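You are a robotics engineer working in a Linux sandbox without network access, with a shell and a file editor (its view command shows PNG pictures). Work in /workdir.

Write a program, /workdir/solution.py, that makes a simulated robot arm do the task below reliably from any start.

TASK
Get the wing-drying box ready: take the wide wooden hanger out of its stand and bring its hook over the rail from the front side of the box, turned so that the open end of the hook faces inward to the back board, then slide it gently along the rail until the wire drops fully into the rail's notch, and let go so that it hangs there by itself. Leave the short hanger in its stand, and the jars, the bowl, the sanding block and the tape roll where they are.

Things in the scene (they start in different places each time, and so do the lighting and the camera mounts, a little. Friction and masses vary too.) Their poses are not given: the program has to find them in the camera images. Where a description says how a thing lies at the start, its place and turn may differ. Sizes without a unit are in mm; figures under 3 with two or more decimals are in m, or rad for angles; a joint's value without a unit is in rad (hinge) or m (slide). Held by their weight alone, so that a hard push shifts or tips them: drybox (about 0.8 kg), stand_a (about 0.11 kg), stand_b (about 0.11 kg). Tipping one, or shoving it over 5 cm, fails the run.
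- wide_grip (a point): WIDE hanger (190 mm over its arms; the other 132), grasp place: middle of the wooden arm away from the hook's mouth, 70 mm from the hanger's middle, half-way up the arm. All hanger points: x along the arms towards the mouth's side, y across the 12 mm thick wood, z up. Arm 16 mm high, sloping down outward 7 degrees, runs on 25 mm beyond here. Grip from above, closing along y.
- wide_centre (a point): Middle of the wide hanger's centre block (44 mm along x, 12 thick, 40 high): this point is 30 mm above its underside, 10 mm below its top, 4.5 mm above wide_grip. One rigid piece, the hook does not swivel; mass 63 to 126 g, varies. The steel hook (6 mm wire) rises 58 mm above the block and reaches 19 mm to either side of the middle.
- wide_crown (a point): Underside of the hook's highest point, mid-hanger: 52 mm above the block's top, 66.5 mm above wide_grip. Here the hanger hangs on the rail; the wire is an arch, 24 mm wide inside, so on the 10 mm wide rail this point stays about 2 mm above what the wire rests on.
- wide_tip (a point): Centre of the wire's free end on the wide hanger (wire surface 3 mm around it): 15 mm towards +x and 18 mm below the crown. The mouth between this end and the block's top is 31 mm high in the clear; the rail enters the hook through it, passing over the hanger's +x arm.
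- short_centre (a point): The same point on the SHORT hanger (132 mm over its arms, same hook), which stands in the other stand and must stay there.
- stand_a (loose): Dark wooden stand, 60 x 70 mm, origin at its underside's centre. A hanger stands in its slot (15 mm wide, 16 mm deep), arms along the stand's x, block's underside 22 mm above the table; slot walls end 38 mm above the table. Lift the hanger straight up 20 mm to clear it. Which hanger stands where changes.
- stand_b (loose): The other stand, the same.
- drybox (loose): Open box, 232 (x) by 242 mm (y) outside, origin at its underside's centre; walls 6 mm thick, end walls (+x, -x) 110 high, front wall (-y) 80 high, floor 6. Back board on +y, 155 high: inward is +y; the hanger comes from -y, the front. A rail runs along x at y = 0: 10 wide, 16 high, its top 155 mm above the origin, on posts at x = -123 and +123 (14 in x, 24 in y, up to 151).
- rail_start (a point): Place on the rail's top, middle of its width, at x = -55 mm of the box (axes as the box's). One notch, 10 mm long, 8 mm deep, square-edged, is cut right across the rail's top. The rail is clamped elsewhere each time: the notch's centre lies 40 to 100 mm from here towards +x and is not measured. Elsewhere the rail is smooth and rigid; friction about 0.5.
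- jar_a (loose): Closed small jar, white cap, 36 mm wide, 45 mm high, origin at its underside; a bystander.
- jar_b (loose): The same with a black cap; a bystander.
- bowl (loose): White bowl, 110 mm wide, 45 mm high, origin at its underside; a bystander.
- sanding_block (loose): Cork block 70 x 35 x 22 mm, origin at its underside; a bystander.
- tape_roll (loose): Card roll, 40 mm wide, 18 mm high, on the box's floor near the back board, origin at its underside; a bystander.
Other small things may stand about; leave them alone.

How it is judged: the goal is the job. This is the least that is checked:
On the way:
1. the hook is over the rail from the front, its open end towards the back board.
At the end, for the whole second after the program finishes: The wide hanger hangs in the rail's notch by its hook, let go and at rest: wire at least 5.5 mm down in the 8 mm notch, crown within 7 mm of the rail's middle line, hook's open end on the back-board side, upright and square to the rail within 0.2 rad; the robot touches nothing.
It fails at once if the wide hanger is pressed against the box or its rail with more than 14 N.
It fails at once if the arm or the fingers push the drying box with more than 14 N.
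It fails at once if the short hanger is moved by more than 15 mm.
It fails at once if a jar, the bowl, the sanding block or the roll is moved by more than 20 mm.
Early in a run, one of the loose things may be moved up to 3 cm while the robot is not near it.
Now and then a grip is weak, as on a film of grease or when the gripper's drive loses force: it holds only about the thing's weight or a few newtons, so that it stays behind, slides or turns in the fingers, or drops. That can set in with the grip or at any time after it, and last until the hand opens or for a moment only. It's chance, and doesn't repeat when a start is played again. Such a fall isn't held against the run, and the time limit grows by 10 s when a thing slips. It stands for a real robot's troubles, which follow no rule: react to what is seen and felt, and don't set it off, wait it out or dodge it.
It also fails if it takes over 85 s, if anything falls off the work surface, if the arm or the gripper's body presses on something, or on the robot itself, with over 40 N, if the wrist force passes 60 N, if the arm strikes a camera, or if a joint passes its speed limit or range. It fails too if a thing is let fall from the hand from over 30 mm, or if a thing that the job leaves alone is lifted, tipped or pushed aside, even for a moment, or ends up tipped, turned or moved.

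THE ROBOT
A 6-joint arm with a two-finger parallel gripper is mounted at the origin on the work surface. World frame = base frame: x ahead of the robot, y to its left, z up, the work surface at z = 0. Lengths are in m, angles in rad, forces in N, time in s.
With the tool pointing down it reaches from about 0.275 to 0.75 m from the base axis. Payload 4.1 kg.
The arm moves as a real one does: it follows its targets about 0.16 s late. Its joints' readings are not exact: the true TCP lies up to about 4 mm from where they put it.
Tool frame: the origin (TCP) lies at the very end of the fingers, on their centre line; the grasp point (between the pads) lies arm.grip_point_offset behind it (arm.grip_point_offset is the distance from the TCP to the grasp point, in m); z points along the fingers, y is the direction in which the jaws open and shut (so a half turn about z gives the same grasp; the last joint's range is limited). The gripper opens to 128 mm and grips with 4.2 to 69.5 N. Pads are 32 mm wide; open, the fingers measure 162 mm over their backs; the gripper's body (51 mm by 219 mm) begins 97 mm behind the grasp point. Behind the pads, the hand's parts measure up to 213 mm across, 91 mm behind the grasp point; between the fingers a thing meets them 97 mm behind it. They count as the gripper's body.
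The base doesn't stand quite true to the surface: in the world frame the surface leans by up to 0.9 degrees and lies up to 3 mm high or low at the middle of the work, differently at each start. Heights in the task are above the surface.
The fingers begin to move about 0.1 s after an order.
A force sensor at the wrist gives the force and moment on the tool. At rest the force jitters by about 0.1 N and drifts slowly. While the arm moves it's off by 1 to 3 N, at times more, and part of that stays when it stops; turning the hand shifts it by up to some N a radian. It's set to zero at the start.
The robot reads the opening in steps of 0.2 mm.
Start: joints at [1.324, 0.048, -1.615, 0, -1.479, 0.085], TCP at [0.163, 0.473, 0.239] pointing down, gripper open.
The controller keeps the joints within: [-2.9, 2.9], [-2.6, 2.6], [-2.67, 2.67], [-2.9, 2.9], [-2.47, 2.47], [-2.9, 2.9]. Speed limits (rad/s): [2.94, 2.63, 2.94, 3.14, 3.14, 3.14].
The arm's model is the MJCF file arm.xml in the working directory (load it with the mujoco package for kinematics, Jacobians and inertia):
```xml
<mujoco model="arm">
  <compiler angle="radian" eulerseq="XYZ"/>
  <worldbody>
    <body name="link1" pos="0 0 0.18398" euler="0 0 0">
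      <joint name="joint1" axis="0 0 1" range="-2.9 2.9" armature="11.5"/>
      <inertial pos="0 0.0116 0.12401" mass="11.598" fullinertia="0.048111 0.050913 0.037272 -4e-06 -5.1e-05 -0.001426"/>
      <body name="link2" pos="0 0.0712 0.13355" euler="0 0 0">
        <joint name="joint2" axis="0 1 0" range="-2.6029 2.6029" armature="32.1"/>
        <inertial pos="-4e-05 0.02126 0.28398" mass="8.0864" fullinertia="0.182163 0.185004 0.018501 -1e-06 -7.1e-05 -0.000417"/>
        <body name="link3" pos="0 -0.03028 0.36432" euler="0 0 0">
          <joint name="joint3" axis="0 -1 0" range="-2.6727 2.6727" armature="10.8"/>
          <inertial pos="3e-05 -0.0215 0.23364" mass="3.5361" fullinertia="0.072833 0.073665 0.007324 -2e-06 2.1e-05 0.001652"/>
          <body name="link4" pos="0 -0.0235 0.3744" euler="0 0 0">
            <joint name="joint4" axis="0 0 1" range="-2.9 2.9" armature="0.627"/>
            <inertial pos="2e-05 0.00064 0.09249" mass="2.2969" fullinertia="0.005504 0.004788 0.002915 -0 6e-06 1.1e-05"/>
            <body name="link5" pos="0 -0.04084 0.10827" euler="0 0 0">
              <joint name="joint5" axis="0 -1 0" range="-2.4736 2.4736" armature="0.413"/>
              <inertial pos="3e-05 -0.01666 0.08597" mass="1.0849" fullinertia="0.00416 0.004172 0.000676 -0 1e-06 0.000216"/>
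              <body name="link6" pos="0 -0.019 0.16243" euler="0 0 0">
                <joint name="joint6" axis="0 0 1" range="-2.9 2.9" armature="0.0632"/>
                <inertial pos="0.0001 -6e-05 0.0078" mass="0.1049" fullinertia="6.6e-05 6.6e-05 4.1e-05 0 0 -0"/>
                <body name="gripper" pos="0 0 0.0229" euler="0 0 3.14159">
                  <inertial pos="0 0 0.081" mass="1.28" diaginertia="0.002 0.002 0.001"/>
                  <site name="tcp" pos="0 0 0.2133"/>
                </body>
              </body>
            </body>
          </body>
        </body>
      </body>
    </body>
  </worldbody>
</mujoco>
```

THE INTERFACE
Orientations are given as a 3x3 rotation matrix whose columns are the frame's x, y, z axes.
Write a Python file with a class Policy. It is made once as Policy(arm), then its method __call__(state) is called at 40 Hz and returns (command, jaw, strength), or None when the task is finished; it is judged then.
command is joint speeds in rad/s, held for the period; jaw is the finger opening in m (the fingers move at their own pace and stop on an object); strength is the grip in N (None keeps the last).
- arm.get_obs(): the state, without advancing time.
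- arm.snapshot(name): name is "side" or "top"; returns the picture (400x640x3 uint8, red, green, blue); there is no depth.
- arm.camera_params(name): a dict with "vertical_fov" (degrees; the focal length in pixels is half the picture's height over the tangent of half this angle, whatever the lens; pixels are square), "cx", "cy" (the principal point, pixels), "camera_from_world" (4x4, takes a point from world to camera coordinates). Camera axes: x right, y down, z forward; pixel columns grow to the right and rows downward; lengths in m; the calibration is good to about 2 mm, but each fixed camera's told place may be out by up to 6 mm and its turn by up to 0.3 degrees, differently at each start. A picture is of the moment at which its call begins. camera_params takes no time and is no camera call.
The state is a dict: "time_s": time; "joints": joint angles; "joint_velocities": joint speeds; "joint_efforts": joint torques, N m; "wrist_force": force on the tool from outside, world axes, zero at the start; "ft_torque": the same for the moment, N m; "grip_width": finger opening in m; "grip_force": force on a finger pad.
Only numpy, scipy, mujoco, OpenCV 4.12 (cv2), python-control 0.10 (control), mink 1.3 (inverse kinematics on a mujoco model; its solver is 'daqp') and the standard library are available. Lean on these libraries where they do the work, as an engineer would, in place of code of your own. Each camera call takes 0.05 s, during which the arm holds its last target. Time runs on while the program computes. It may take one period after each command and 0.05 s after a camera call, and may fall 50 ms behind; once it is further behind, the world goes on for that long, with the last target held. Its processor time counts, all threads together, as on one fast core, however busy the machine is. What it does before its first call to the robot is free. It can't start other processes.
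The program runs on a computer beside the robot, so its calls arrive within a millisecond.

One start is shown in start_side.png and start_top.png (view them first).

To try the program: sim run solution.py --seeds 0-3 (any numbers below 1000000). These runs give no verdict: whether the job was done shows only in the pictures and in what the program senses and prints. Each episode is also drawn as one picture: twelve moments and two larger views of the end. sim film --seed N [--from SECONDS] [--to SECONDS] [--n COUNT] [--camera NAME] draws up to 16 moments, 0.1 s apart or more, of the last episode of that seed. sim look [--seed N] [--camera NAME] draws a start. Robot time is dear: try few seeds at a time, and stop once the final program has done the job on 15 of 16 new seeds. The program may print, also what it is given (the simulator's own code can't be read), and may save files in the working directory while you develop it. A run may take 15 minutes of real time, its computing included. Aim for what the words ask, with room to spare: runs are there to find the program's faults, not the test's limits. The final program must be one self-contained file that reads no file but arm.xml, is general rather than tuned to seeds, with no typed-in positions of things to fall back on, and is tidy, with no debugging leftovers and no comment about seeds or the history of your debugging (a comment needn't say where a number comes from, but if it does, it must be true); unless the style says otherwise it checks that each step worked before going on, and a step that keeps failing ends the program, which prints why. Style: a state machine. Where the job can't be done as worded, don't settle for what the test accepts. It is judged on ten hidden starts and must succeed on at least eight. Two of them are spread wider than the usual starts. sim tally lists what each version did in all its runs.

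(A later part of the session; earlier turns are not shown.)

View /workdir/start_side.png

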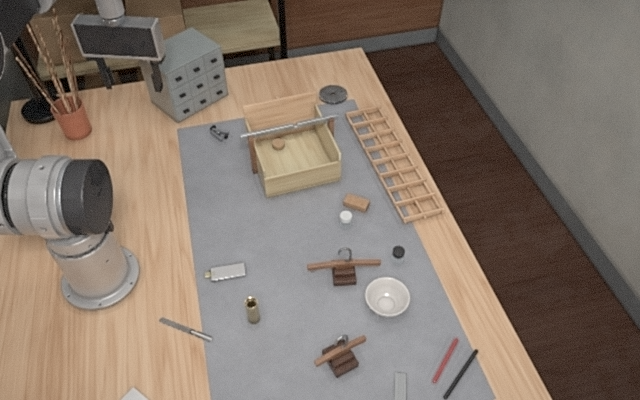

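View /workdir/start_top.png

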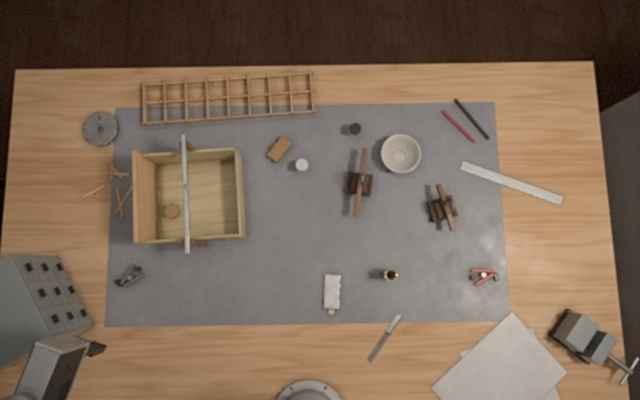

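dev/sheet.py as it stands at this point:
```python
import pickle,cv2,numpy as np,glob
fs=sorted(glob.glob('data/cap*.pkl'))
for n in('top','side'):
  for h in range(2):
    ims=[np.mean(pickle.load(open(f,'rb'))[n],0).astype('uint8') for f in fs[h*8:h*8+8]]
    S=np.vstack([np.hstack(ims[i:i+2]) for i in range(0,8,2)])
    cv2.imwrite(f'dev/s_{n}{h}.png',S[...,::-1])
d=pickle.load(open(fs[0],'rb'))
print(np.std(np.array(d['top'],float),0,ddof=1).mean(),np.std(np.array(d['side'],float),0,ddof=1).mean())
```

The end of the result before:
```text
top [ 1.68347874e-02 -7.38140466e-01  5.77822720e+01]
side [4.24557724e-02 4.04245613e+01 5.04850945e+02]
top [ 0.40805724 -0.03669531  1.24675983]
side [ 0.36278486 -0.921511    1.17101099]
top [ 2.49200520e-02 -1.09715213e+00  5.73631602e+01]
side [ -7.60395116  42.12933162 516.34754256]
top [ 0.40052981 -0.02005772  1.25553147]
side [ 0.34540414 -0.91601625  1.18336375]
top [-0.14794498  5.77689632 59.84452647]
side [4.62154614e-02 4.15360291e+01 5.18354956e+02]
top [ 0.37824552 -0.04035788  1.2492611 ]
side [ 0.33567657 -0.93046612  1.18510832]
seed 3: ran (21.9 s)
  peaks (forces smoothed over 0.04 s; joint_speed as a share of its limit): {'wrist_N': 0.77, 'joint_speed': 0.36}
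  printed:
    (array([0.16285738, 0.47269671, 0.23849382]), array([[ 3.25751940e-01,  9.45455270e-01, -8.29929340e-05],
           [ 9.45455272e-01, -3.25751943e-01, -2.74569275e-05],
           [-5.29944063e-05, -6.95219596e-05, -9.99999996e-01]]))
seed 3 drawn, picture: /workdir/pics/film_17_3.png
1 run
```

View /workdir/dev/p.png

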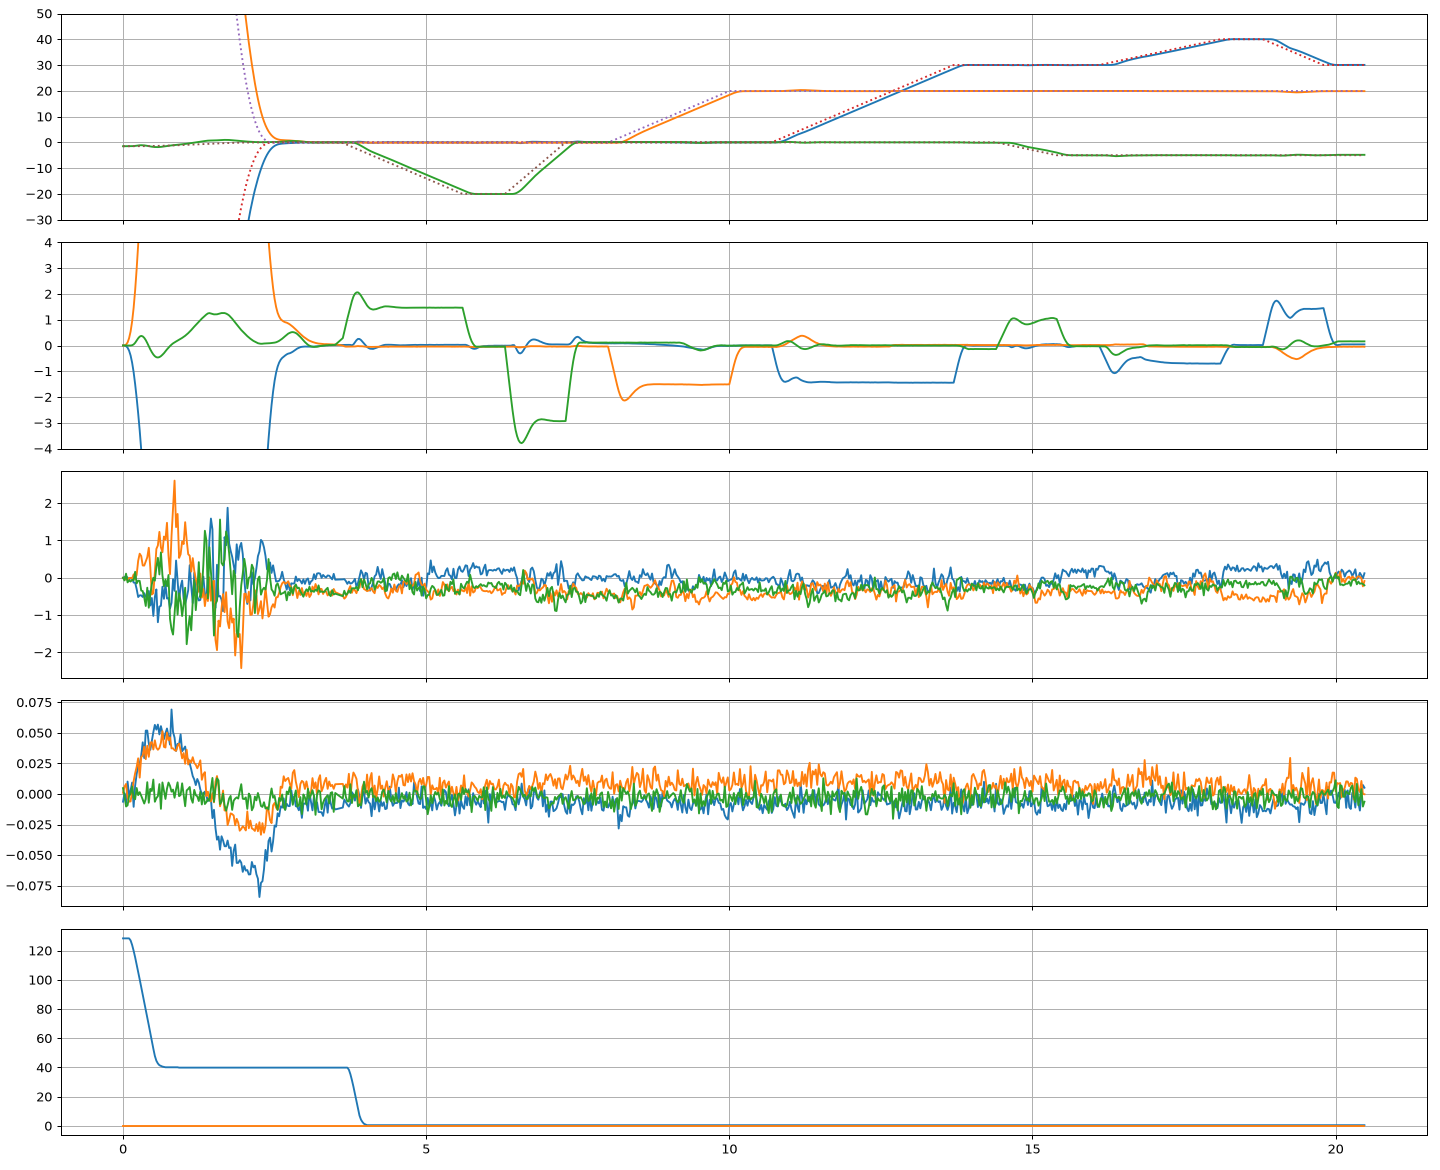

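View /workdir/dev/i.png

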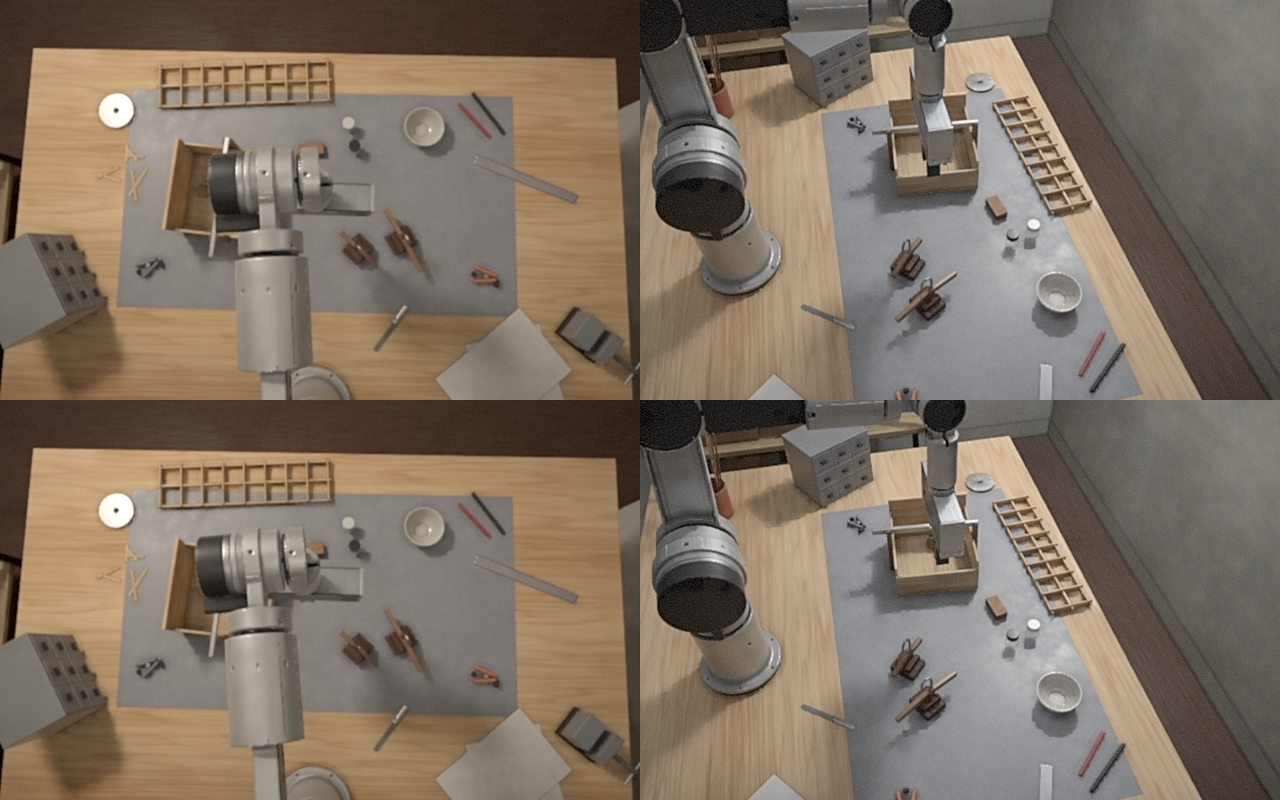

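```bash
cd /workdir; cat > dev/vis.py <<'E'
import itertools
import cv2
import numpy as np
from scipy.spatial.transform import Rotation
cv2.setNumThreads(1)
MM = 1e-3
CAMERAS = ("top", "side")
X, Y, Z = np.eye(3)


# ---------------------------------------------------------------- poses

def pose(position=(0, 0, 0), yaw=0.0, pitch=0.0, roll=0.0):
    """4x4 pose; a positive pitch lowers the frame's +x end."""
    T = np.eye(4)
    T[:3, :3] = Rotation.from_euler("ZYX", [yaw, pitch, roll]).as_matrix()
    T[:3, 3] = position
    return T


def apply(T, points):
    return np.asarray(points) @ T[:3, :3].T + T[:3, 3]


def yaw_of(T):
    return np.arctan2(-T[0, 1], T[1, 1])


def wrap(angle):
    return (angle + np.pi) % (2 * np.pi) - np.pi


# ---------------------------------------------------------------- shapes

class Shape:
    """A union of cuboids (pose, half sizes), with sample points along its edges."""

    def __init__(self, cuboids, spacing):
        self.cuboids = cuboids
        points, tangents, faces = [], [], []
        for T, half in cuboids:
            for a in range(3):
                b, c = (a + 1) % 3, (a + 2) % 3
                n = max(2, round(2 * half[a] / spacing))
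                for sb, sc in itertools.product((-1, 1), repeat=2):
                    local = np.zeros((n, 3))
                    local[:, a] = ((np.arange(n) + 0.5) * 2 / n - 1) * half[a]
                    local[:, b], local[:, c] = sb * half[b], sc * half[c]
                    points.append(apply(T, local))
                    tangents += [T[:3, a]] * n
                    faces += [(sb * T[:3, b], sc * T[:3, c])] * n
        points, tangents, faces = np.vstack(points), np.array(tangents), np.array(faces)
        joined = np.zeros(len(points), bool)
        for sign in (-1, 1):
            joined |= self.contains(points + sign * MM * (faces[:, 0] - faces[:, 1]))
        self.points, self.tangents, self.faces = points[~joined], tangents[~joined], faces[~joined]

    def contains(self, points):
        return np.any([np.all(np.abs((points - T[:3, 3]) @ T[:3, :3]) < half, axis=1)
                       for T, half in self.cuboids], axis=0)

    def edges_seen_from(self, eye):
        """Points, tangents and weights of the unhidden edges; outlines weigh more than creases."""
        rays = eye - self.points
        rays /= np.linalg.norm(rays, axis=1, keepdims=True)
        facing = (np.einsum("nij,nj->ni", self.faces, rays) > 0).sum(1)
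        seen = facing > 0
        starts = self.points + 0.2 * MM * self.faces.sum(1)
        for T, half in self.cuboids:
            o, d = (starts - T[:3, 3]) @ T[:3, :3], rays @ T[:3, :3] + 1e-12
            t0, t1 = (-half - o) / d, (half - o) / d
            seen &= np.minimum(t0, t1).max(1).clip(0) >= np.maximum(t0, t1).min(1)
        weights = np.where(facing == 1, 1.0, 0.3) * np.linalg.norm(np.cross(self.tangents, rays), axis=1)
        return self.points[seen], self.tangents[seen], weights[seen]


def cuboid(centre, size, pitch=0.0):
    return pose(np.multiply(centre, MM), pitch=pitch), np.multiply(size, MM / 2)


def hanger_wood(width):
    """Centre block and arms of a hanger, about the point wide_centre (mm)."""
    middle = (width / 2 + 18) / 2
    height = -4.5 + (70 - middle) * np.tan(ARM_SLOPE)
    return [cuboid((0, 0, -10), (44, 12, 40))] + [
        cuboid((s * middle, 0, height), (width / 2 - 18, 12, 16), s * ARM_SLOPE) for s in (-1, 1)]


ARM_SLOPE = np.radians(7)
STAND_HEIGHT = 52 * MM
STAND = [cuboid((0, 0, -41), (60, 70, 22))] + [cuboid((0, s * 13.5, -22), (60, 12, 16)) for s in (-1, 1)]
WIDE = Shape(hanger_wood(190), 4 * MM)
WIDE_IN_STAND = Shape(hanger_wood(190) + STAND, 4 * MM)
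SHORT_IN_STAND = Shape(hanger_wood(132) + STAND, 4 * MM)
BOX = Shape([cuboid((0, 0, 3), (232, 242, 6)), cuboid((0, -118, 40), (232, 6, 80)),
             cuboid((0, 118, 77.5), (232, 6, 155)), cuboid((0, 0, 147), (260, 10, 16))]
            + [cuboid((s * 113, 0, 55), (6, 230, 110)) for s in (-1, 1)]
            + [cuboid((s * 123, 0, 75.5), (14, 24, 151)) for s in (-1, 1)], 12 * MM)


# ---------------------------------------------------------------- vision

class View:
    """One camera's picture, as brightness and colour channels that shadows affect little."""

    def __init__(self, picture, params, robot=()):
        self.height, self.width = picture.shape[:2]
        self.focal = self.height / 2 / np.tan(np.radians(params["vertical_fov"]) / 2)
        K = np.array([[self.focal, 0, params["cx"]], [0, self.focal, params["cy"]], [0, 0, 1]])
        self.P = K @ params["camera_from_world"][:3]
        self.eye = np.linalg.inv(params["camera_from_world"])[:3, 3]
        r, g, b = cv2.split(np.log(cv2.GaussianBlur(picture.astype(np.float32), (0, 0), 0.6) + 8))
        self.brightness, self.warmth = (r + g + b) / 3, r - b
        channels = cv2.merge([self.brightness, 2.5 * self.warmth])
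        self.gradient = np.dstack([cv2.Scharr(channels, -1, 1, 0), cv2.Scharr(channels, -1, 0, 1)]) / 32
        self.clear = np.zeros((self.height, self.width), np.float32)
        self.clear[2:-2, 2:-2] = 1
        for centre, radius in robot:
            depth = self.P[2] @ np.append(centre, 1)
            u, v = self.project(centre)
            cv2.circle(self.clear, (round(u), round(v)), round(self.focal * radius / depth), 0, -1)

    def project(self, points):
        h = points @ self.P[:, :3].T + self.P[:, 3]
        return h[..., :2] / h[..., 2:]

    @staticmethod
    def sample(image, pixels):
        return cv2.remap(image, np.atleast_2d(pixels).reshape(-1, pixels.shape[-2], 2).astype(np.float32),
                         None, cv2.INTER_LINEAR)

    def plane(self, image, T, size, cell):
        """The image resampled on a square of the xy plane of pose T; x runs along the rows."""
        grid = np.array([[cell, 0, -cell * size / 2], [0, cell, -cell * size / 2], [0, 0, 0], [0, 0, 1]])
        return cv2.warpPerspective(image, self.P @ T @ grid, (size, size),
                                   flags=cv2.INTER_LINEAR | cv2.WARP_INVERSE_MAP)

    def edges(self, shape, T):
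        """The shape's edge samples that this camera sees at pose T, and their share of the whole."""
        points, tangents, weights = shape.edges_seen_from(apply(np.linalg.inv(T), self.eye))
        clear = self.sample(self.clear, self.project(apply(T, points)))[0] > 0.5
        return (points[clear], tangents[clear], weights[clear]), weights[clear].sum() / weights.sum()

    def match(self, edges, poses):
        """For each pose, how well the edges lie on the picture's edges, from 0 to 1."""
        points, tangents, weights = edges
        M = (self.P @ poses).astype(np.float32)
        h = M[:, :, :3] @ points.T.astype(np.float32) + M[:, :, 3:]
        d = M[:, :, :3] @ tangents.T.astype(np.float32)
        u, v = h[:, 0] / h[:, 2], h[:, 1] / h[:, 2]
        du, dv = d[:, 0] - u * d[:, 2], d[:, 1] - v * d[:, 2]
        g = cv2.remap(self.gradient, u, v, cv2.INTER_LINEAR)
        across = (g[..., 0] * dv - g[..., 2] * du) ** 2 + (g[..., 1] * dv - g[..., 3] * du) ** 2
        along = (g[..., 0] * du + g[..., 2] * dv) ** 2 + (g[..., 1] * du + g[..., 3] * dv) ** 2
        strength = (np.sqrt(across) - np.sqrt(along)).clip(0) / (np.hypot(du, dv) + 1e-9)
        return strength / (strength + 0.15) @ weights / weights.sum()

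    def fit(self, shape, T, spans, axes=(0, 1, 2)):
        """Best pose near T: shifts along T's first two axes and a turn about the third, up to spans.

        Returns the pose, its match and the share of the shape that is in view.
        """
        edges, share = self.edges(shape, T)
        if share < 0.25:
            return T, 0.0, share
        steps = np.array([2.5 * MM, 2.5 * MM, 2.5 * MM / np.linalg.norm(shape.points, axis=1).max()])
        counts = np.ceil(np.divide(spans, steps)).astype(int)
        for _ in range(5):
            grid = np.stack(np.meshgrid(*[np.arange(-n, n + 1) for n in counts]), -1).reshape(-1, 3) * steps
            moves = np.tile(np.eye(4), (len(grid), 1, 1))
            moves[:, axes[:2], 3] = grid[:, :2]
            moves[:, :3, :3] = Rotation.from_rotvec(np.outer(grid[:, 2], np.eye(3)[axes[2]])).as_matrix()
            scores = self.match(edges, T @ moves)
            T = T @ moves[scores.argmax()]
            steps, counts = steps / 2, (1, 1, 1)
        return T, scores.max(), share

    def bars(self, height, sign, pieces, count, stand=False):
        """Poses of level bars that are warmer (sign 1) or cooler (-1) than both their sides.

        The bar must show in all pieces (mm from its middle); with stand, its middle lies on something dark.
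        """
        size, cell, middle = 400, 3 * MM, np.array([0.5, 0, height])
        found = []
        for yaw in np.radians(np.arange(0, 180, 4)):
            T = pose(middle, yaw)
            strip = cv2.blur(self.plane(sign * self.warmth, T, size, cell), (7, 3))
            ridge = (strip - np.maximum(np.roll(strip, 5, 0), np.roll(strip, -5, 0))).clip(-0.05, 0.25)
            score = sum(np.roll(ridge, round(s * p * MM / cell), 1) for p in pieces for s in (-1, 1))
            score /= 2 * len(pieces)
            if stand:
                patch = cv2.blur(self.plane(self.brightness, T, size, cell), (13, 7))
                around = np.minimum(np.roll(patch, 20, 0), np.roll(patch, -20, 0))
                score += 0.4 * (around - (np.roll(patch, 6, 0) + np.roll(patch, -6, 0)) / 2).clip(0, 0.3)
            for _ in range(count):
                _, best, _, (i, j) = cv2.minMaxLoc(score)
                found.append((best, T @ pose(((i - size / 2) * cell, (j - size / 2) * cell, 0))))
                cv2.circle(score, (i, j), 15, -1, -1)
        kept = []
        for _, T in sorted(found, key=lambda f: -f[0]):
            if len(kept) < count and all(np.linalg.norm(T[:3, 3] - K[:3, 3]) > 50 * MM for K in kept):
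                kept.append(T)
        return kept
E
cat > dev/tv.py <<'E'
import sys,pickle,glob,time
sys.path.insert(0,'dev')
from vis import *
def draw(im,v,sh,T,size=100,z=4):
    c=np.round(v.project(T[:3,3]+[0,0,.07*(sh is BOX)]))
    o=cv2.resize(cv2.getRectSubPix(im,(size,size),tuple(c-.5)),None,fx=z,fy=z,interpolation=cv2.INTER_CUBIC)
    (p,_,w),_=v.edges(sh,T)
    for q in v.project(apply(T,p)):
        cv2.circle(o,tuple(np.round((q-c+size/2+.5)*z-.5).astype(int).tolist()),1,(0,255,0),-1)
    return o
if __name__=='__main__':
  O=[];B=[]
  for f in sorted(glob.glob('data/cap*.pkl')):
    d=pickle.load(open(f,'rb'));t=time.process_time()
    ims={n:np.mean(d[n][:2],0) for n in CAMERAS}
    V={n:View(ims[n],d[n+'_p']) for n in CAMERAS}
    print(f)
    res=[]
    for T in V['top'].bars(.057,1,(45,58),4,True):
        T[2,3]=STAND_HEIGHT
        a=V['top'].fit(WIDE_IN_STAND,T,(.025,.005,.07));b=V['top'].fit(SHORT_IN_STAND,T,(.025,.005,.07))
        a2=V['side'].fit(WIDE_IN_STAND,a[0],(.015,.02,.03));b2=V['side'].fit(SHORT_IN_STAND,b[0],(.015,.02,.03))
        print('  ',(a[0][:2,3]*1e3).round(),np.round([a[1],a2[1],b[1],b2[1]],2),((a2[0]-a[0])[:2,3]*1e3).round(1),np.degrees(yaw_of(a2[0])-yaw_of(a[0])).round(1))
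        res.append((a[1]+a2[1],a[0],a2[0]))
    _,a,b=max(res,key=lambda r:r[0]);O+=[draw(ims['top'].astype('uint8'),V['top'],WIDE_IN_STAND,a),draw(ims['side'].astype('uint8'),V['side'],WIDE_IN_STAND,b)]
    res=[];t1=time.process_time()
    for T in V['top'].bars(.155,-1,(10,30,50,70,90),2):
      for fl in(0,np.pi):
        a=V['top'].fit(BOX,T@pose((0,0,-.155),fl),(.07,.005,.04));a2=V['side'].fit(BOX,a[0],(.015,.02,.01))
        print('  box',(a[0][:2,3]*1e3).round(),np.degrees(yaw_of(a[0])).round(),np.round([a[1],a2[1]],2),((a2[0]-a[0])[:2,3]*1e3).round(1),np.degrees(yaw_of(a2[0])-yaw_of(a[0])).round(1))
        res.append((a[1]+a2[1],a[0],a2[0]))
    _,a,b=max(res,key=lambda r:r[0]);B+=[draw(ims['top'].astype('uint8'),V['top'],BOX,a,133,3),draw(ims['side'].astype('uint8'),V['side'],BOX,b,133,3)]
    print(t1-t,time.process_time()-t1)
  cv2.imwrite('dev/o.png',np.vstack([np.hstack(O[i:i+4]) for i in range(0,16,4)])[...,::-1])
  cv2.imwrite('dev/b.png',np.vstack([np.hstack(B[i:i+4]) for i in range(0,16,4)])[...,::-1])
E
OMP_NUM_THREADS=1 python dev/tv.py
```

View /workdir/dev/o.png

View /workdir/dev/b.png

```text
data/cap00.pkl
   [ 443. -405.] [0.45 0.48 0.43 0.45] [-6.7 -1.3] -0.3
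   [436. -87.] [0.38 0.39 0.46 0.47] [-8.8  0.5] -0.1
   [946. 387.] [0.13 0.15 0.14 0.14] [-27.3  -1.5] 0.1
   [ 379. -400.] [0.25 0.28 0.27 0.28] [16.9 -5.9] 3.8
  box [566. 137.] 169.0 [0.39 0.4 ] [-12.8   1.3] -0.0
  box [566. 137.] -11.0 [0.48 0.51] [-12.   2.] -0.3
  box [ 553. -628.] 70.0 [0.11 0.08] [14.9 13. ] -0.6
  box [ 553. -627.] -110.0 [0.11 0.09] [11.8  0.5] 0.6
0.2943228929999999 0.30073362400000003
data/cap01.pkl
   [545. -23.] [0.42 0.48 0.41 0.44] [  3.3 -13.1] -0.5
   [ 442. -463.] [0.32 0.24 0.39 0.3 ] [ 8.5 -4.6] 3.6
   [ 417. -454.] [0.21 0.24 0.24 0.26] [ 9.3 -8.7] -2.6
   [ 782. -391.] [0.25 0.14 0.3  0.11] [  4.2 -28. ] 4.4
  box [ 548. -605.] 68.0 [0.11 0.05] [ 15.7 -14.6] 0.6
  box [ 550. -608.] -110.0 [0.11 0.06] [ 15.4 -17.4] 0.9
  box [322. 555.] 21.0 [0.13 0.13] [-4.7 -5.3] 0.2
  box [322. 556.] -159.0 [0.15 0.13] [ 5.3 -5.2] -1.2
0.28406735900000013 0.263735332
data/cap02.pkl
   [ 442. -233.] [0.43 0.43 0.4  0.39] [ 1.  -2.7] 0.3
   [ 415. -116.] [0.32 0.35 0.38 0.42] [ 1.2 -2.2] -0.2
   [907. 248.] [0.29 0.25 0.29 0.26] [16.3 -9.4] -0.7
   [634. 327.] [0.11 0.19 0.09 0.21] [-10.3  -8.4] -3.6
  box [555. 241.] 175.0 [0.41 0.41] [ 1.2 -5.8] 0.2
  box [555. 241.] -5.0 [0.51 0.5 ] [ 1.  -8.6] 0.1
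  box [ 552. -630.] 70.0 [0.11 0.  ] [0. 0.] 0.0
  box [ 552. -631.] -110.0 [0.11 0.  ] [0. 0.] 0.0
0.28697904099999993 0.2700942430000002
data/cap03.pkl
   [569. -84.] [0.47 0.47 0.46 0.44] [0.8 3.1] 0.1
   [ 440. -291.] [0.38 0.37 0.46 0.45] [ 0.9 -1.6] 0.7
   [ 783. -400.] [0.26 0.19 0.3  0.19] [  4.  -27.9] 3.5
   [674. 335.] [0.08 0.17 0.1  0.19] [-3.   4.8] -4.4
  box [593. 242.] 175.0 [0.37 0.4 ] [-1.   7.9] -0.8
  box [593. 243.] -5.0 [0.47 0.48] [-1.1  6.7] 0.2
  box [ 547. -621.] 70.0 [0.11 0.05] [20.   3.9] -0.9
  box [ 550. -619.] -109.0 [0.11 0.07] [ 14.8 -11.4] 0.4
0.29344183299999993 0.2758629859999999
data/cap04.pkl
   [ 522. -286.] [0.45 0.48 0.43 0.44] [-1.8  4.6] 0.3
   [ 508. -102.] [0.34 0.38 0.41 0.46] [1.3 3.9] 0.5
   [535. 334.] [0.25 0.29 0.24 0.28] [-7.9  7. ] 3.3
   [947. 388.] [0.12 0.14 0.14 0.16] [-15.9   8.5] 4.1
  box [631. 248.] 171.0 [0.4  0.43] [-1.1  6. ] -0.1
  box [630. 248.] -9.0 [0.48 0.49] [-0.9  6.5] 0.2
  box [630. 248.] 171.0 [0.4  0.43] [-0.9  5.9] -0.1
  box [631. 248.] -9.0 [0.48 0.49] [-0.7  6.4] 0.1
0.2673861930000001 0.27137662500000026
data/cap05.pkl
   [ 465. -152.] [0.4  0.42 0.38 0.37] [-1.6  3.2] 0.3
   [ 479. -320.] [0.34 0.3  0.41 0.37] [0.1 1.3] 0.5
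   [ 423. -375.] [0.18 0.14 0.17 0.12] [ 4.5 -0.6] 4.4
   [1001.  316.] [0.14 0.12 0.15 0.14] [-24.    2.1] -4.4
  box [647. 171.] 170.0 [0.38 0.33] [-2.1  0.7] 0.0
  box [647. 171.] -10.0 [0.44 0.4 ] [-1.7  1.4] 0.6
  box [647. 171.] 170.0 [0.38 0.33] [-2.3  0.7] 0.1
  box [647. 171.] -10.0 [0.44 0.4 ] [-1.8  1.3] 0.6
0.26555139299999997 0.321519173
data/cap06.pkl
   [ 406. -209.] [0.48 0.41 0.46 0.38] [-2. -5.] 0.2
   [ 503. -289.] [0.25 0.2  0.23 0.22] [-14.8   4. ] -2.6
   [945. 401.] [0.15 0.1  0.16 0.11] [-5.3 -7.6] -4.4
   [ 958. -295.] [0.32 0.26 0.29 0.26] [-19.  -17.3] 1.0
  box [497. 196.] 7.0 [0.42 0.39] [-6.7 -9. ] -0.2
  box [493. 193.] -174.0 [0.39 0.34] [-2.6 -6.3] 0.1
  box [ 601. -508.] 67.0 [0.1  0.07] [  7.2 -21.9] 1.2
  box [ 557. -628.] -110.0 [0.1  0.05] [11.1 -1.9] 0.4
0.27249576499999995 0.26057368999999975
data/cap07.pkl
   [ 414. -171.] [0.37 0.46 0.34 0.41] [5.2 7.9] -0.9
   [ 547. -309.] [0.31 0.39 0.37 0.48] [4.1 6.7] 1.0
   [ 790. -404.] [0.24 0.25 0.27 0.34] [  4.7 -27.6] -1.4
   [824. 512.] [0.08 0.13 0.08 0.14] [21.8  1.6] -3.3
  box [519. 304.] 177.0 [0.35 0.37] [7.6 8.9] -0.5
  box [519. 303.] -3.0 [0.42 0.4 ] [7.1 8.2] -0.5
  box [ 560. -631.] 71.0 [0.09 0.  ] [0. 0.] 0.0
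  box [ 559. -630.] -110.0 [0.09 0.  ] [0. 0.] 0.0
0.2746776459999998 0.2464341440000002
data/cap08.pkl
   [ 432. -251.] [0.49 0.4  0.48 0.37] [-11.1   3.2] 0.2
   [455. -80.] [0.39 0.31 0.47 0.39] [-11.3   3.3] 0.3
   [140. 733.] [0.19 0.15 0.2  0.13] [-9.7 23.2] 4.4
   [ 816. -508.] [0.09 0.15 0.11 0.16] [-24.9  10.1] 3.0
  box [ 563. -616.] 70.0 [0.1 0. ] [0. 0.] 0.0
  box [ 564. -615.] -109.0 [0.1  0.06] [6.5 2.9] -0.5
  box [585. 211.] 6.0 [0.45 0.4 ] [-13.8  -0.6] 0.2
  box [585. 211.] -174.0 [0.36 0.33] [-13.7   0.3] -0.3
0.2563239590000004 0.25421603800000003
data/cap09.pkl
   [ 514. -303.] [0.36 0.35 0.43 0.43] [-3.5  1.7] 1.0
   [ 605. -127.] [0.42 0.45 0.4  0.42] [-2.   7.4] 0.2
   [ 764. -461.] [0.21 0.16 0.21 0.18] [ 1.8 -3.2] -4.4
   [451. 288.] [0.1  0.18 0.11 0.2 ] [  4.5 -20.4] 4.4
  box [517. 150.] 173.0 [0.41 0.36] [0.8 6.5] 0.2
  box [517. 151.] -6.0 [0.48 0.47] [-0.3  6.8] 0.6
  box [ 552. -625.] 71.0 [0.12 0.06] [18.5 12. ] 0.2
  box [ 548. -629.] -109.0 [0.11 0.07] [14.  -1.1] -1.2
0.27717676700000027 0.3039945469999994
data/cap10.pkl
   [ 530. -236.] [0.42 0.47 0.39 0.44] [-4.7  0.7] 1.0
   [ 565. -126.] [0.31 0.34 0.38 0.44] [-7.9  3.3] -0.5
   [ 765. -458.] [0.22 0.2  0.22 0.23] [ 0.8 -0.2] -4.4
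   [ 116. -715.] [0.12 0.   0.13 0.  ] [0. 0.] 0.0
  box [615. 221.] 173.0 [0.39 0.38] [-10.8  -0.5] 0.3
  box [614. 221.] -7.0 [0.44 0.43] [-10.4  -0.1] 0.7
  box [ 594. -512.] 69.0 [0.09 0.05] [24.6  6.6] 0.0
  box [ 595. -511.] -110.0 [0.08 0.06] [20.2 -1.8] -0.3
0.26263606099999937 0.2715540650000001
data/cap11.pkl
   [ 500. -341.] [0.4  0.45 0.38 0.42] [-8.1 -1.9] -0.4
   [ 557. -219.] [0.32 0.37 0.4  0.46] [-11.8  -1.3] 0.3
   [ 794. -399.] [0.24 0.24 0.27 0.28] [  2.4 -26.4] -4.0
   [ 650. -593.] [0.07 0.   0.08 0.  ] [0. 0.] 0.0
  box [534. 194.] 174.0 [0.37 0.45] [-8.9 -1. ] -0.1
  box [534. 193.] -6.0 [0.46 0.53] [-9.  -2.4] -0.1
  box [ 563. -624.] 71.0 [0.1 0. ] [0. 0.] 0.0
  box [ 560. -623.] -110.0 [0.1  0.09] [22.3  2.1] -1.2
0.2557694280000007 0.2489633659999999
data/cap12.pkl
   [ 426. -462.] [0.44 0.39 0.41 0.34] [6.2 0.9] -0.1
   [ 401. -257.] [0.35 0.29 0.43 0.35] [6.5 0.3] -1.7
   [ 346. -487.] [0.15 0.   0.17 0.24] [0. 0.] 0.0
   [ 995. -328.] [0.14 0.07 0.15 0.08] [-16.4  11.2] 4.4
  box [390. 274.] 169.0 [0.34 0.33] [5.8 2.7] 0.3
  box [390. 276.] -11.0 [0.44 0.36] [5.2 0.4] -0.2
  box [ 548. -624.] 70.0 [0.13 0.  ] [0. 0.] 0.0
  box [ 550. -625.] -109.0 [0.12 0.  ] [0. 0.] 0.0
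0.25893942999999986 0.25595045800000005
data/cap13.pkl
   [ 554. -309.] [0.43 0.37 0.4  0.33] [-2.4  8. ] -0.3
   [473. -31.] [0.31 0.26 0.37 0.33] [-2.  11.9] -0.1
   [805. 315.] [0.22 0.18 0.19 0.19] [ -3.8 -15.4] -3.1
   [ 872. -475.] [0.08 0.07 0.08 0.07] [-8.4  0.6] 4.4
  box [632. 273.] 172.0 [0.32 0.32] [-2.8 13.4] -0.5
  box [632. 272.] -8.0 [0.41 0.4 ] [-3.9 14.5] -0.0
  box [ 559. -613.] 69.0 [0.11 0.  ] [0. 0.] 0.0
  box [ 556. -615.] -113.0 [0.11 0.  ] [0. 0.] 0.0
0.2769123069999999 0.2641736410000002
data/cap14.pkl
   [489. -99.] [0.3  0.37 0.37 0.42] [ 0.2 -7.3] 1.0
   [ 425. -237.] [0.41 0.43 0.38 0.4 ] [ 1.  -8.9] 0.0
   [ 765. -456.] [0.22 0.18 0.21 0.21] [  3.9 -10.4] -4.4
   [ 117. -701.] [0.12 0.   0.13 0.  ] [0. 0.] 0.0
  box [633. 108.] 8.0 [0.39 0.37] [ 1.8 -9.8] 0.2
  box [633. 108.] -171.0 [0.37 0.31] [  0.8 -10.3] 0.3
  box [ 596. -510.] 69.0 [0.1  0.08] [ 11.4 -12.7] -1.1
  box [ 556. -617.] -110.0 [0.09 0.06] [14.4 -5.3] 0.0
0.2604496800000007 0.28447875899999886
data/cap15.pkl
   [ 581. -246.] [0.38 0.46 0.36 0.44] [-3.4 -6.7] 0.1
   [423. -72.] [0.3  0.35 0.35 0.43] [ 0.4 -5.9] -0.8
   [ 650. -221.] [0.19 0.23 0.18 0.22] [ -9.2 -10.3] -4.4
   [ 624. -619.] [0.07 0.   0.07 0.  ] [0. 0.] 0.0
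  box [467. 153.] 170.0 [0.36 0.36] [-1.7 -3.6] -0.2
  box [460. 156.] -11.0 [0.4  0.41] [ 4.4 -6.2] 0.2
  box [326. 562.] 23.0 [0.1  0.11] [  3.4 -13.5] -1.0
  box [331. 558.] -159.0 [0.12 0.11] [-11.1   5.9] 0.7
0.2758426749999998 0.27826410700000004
```

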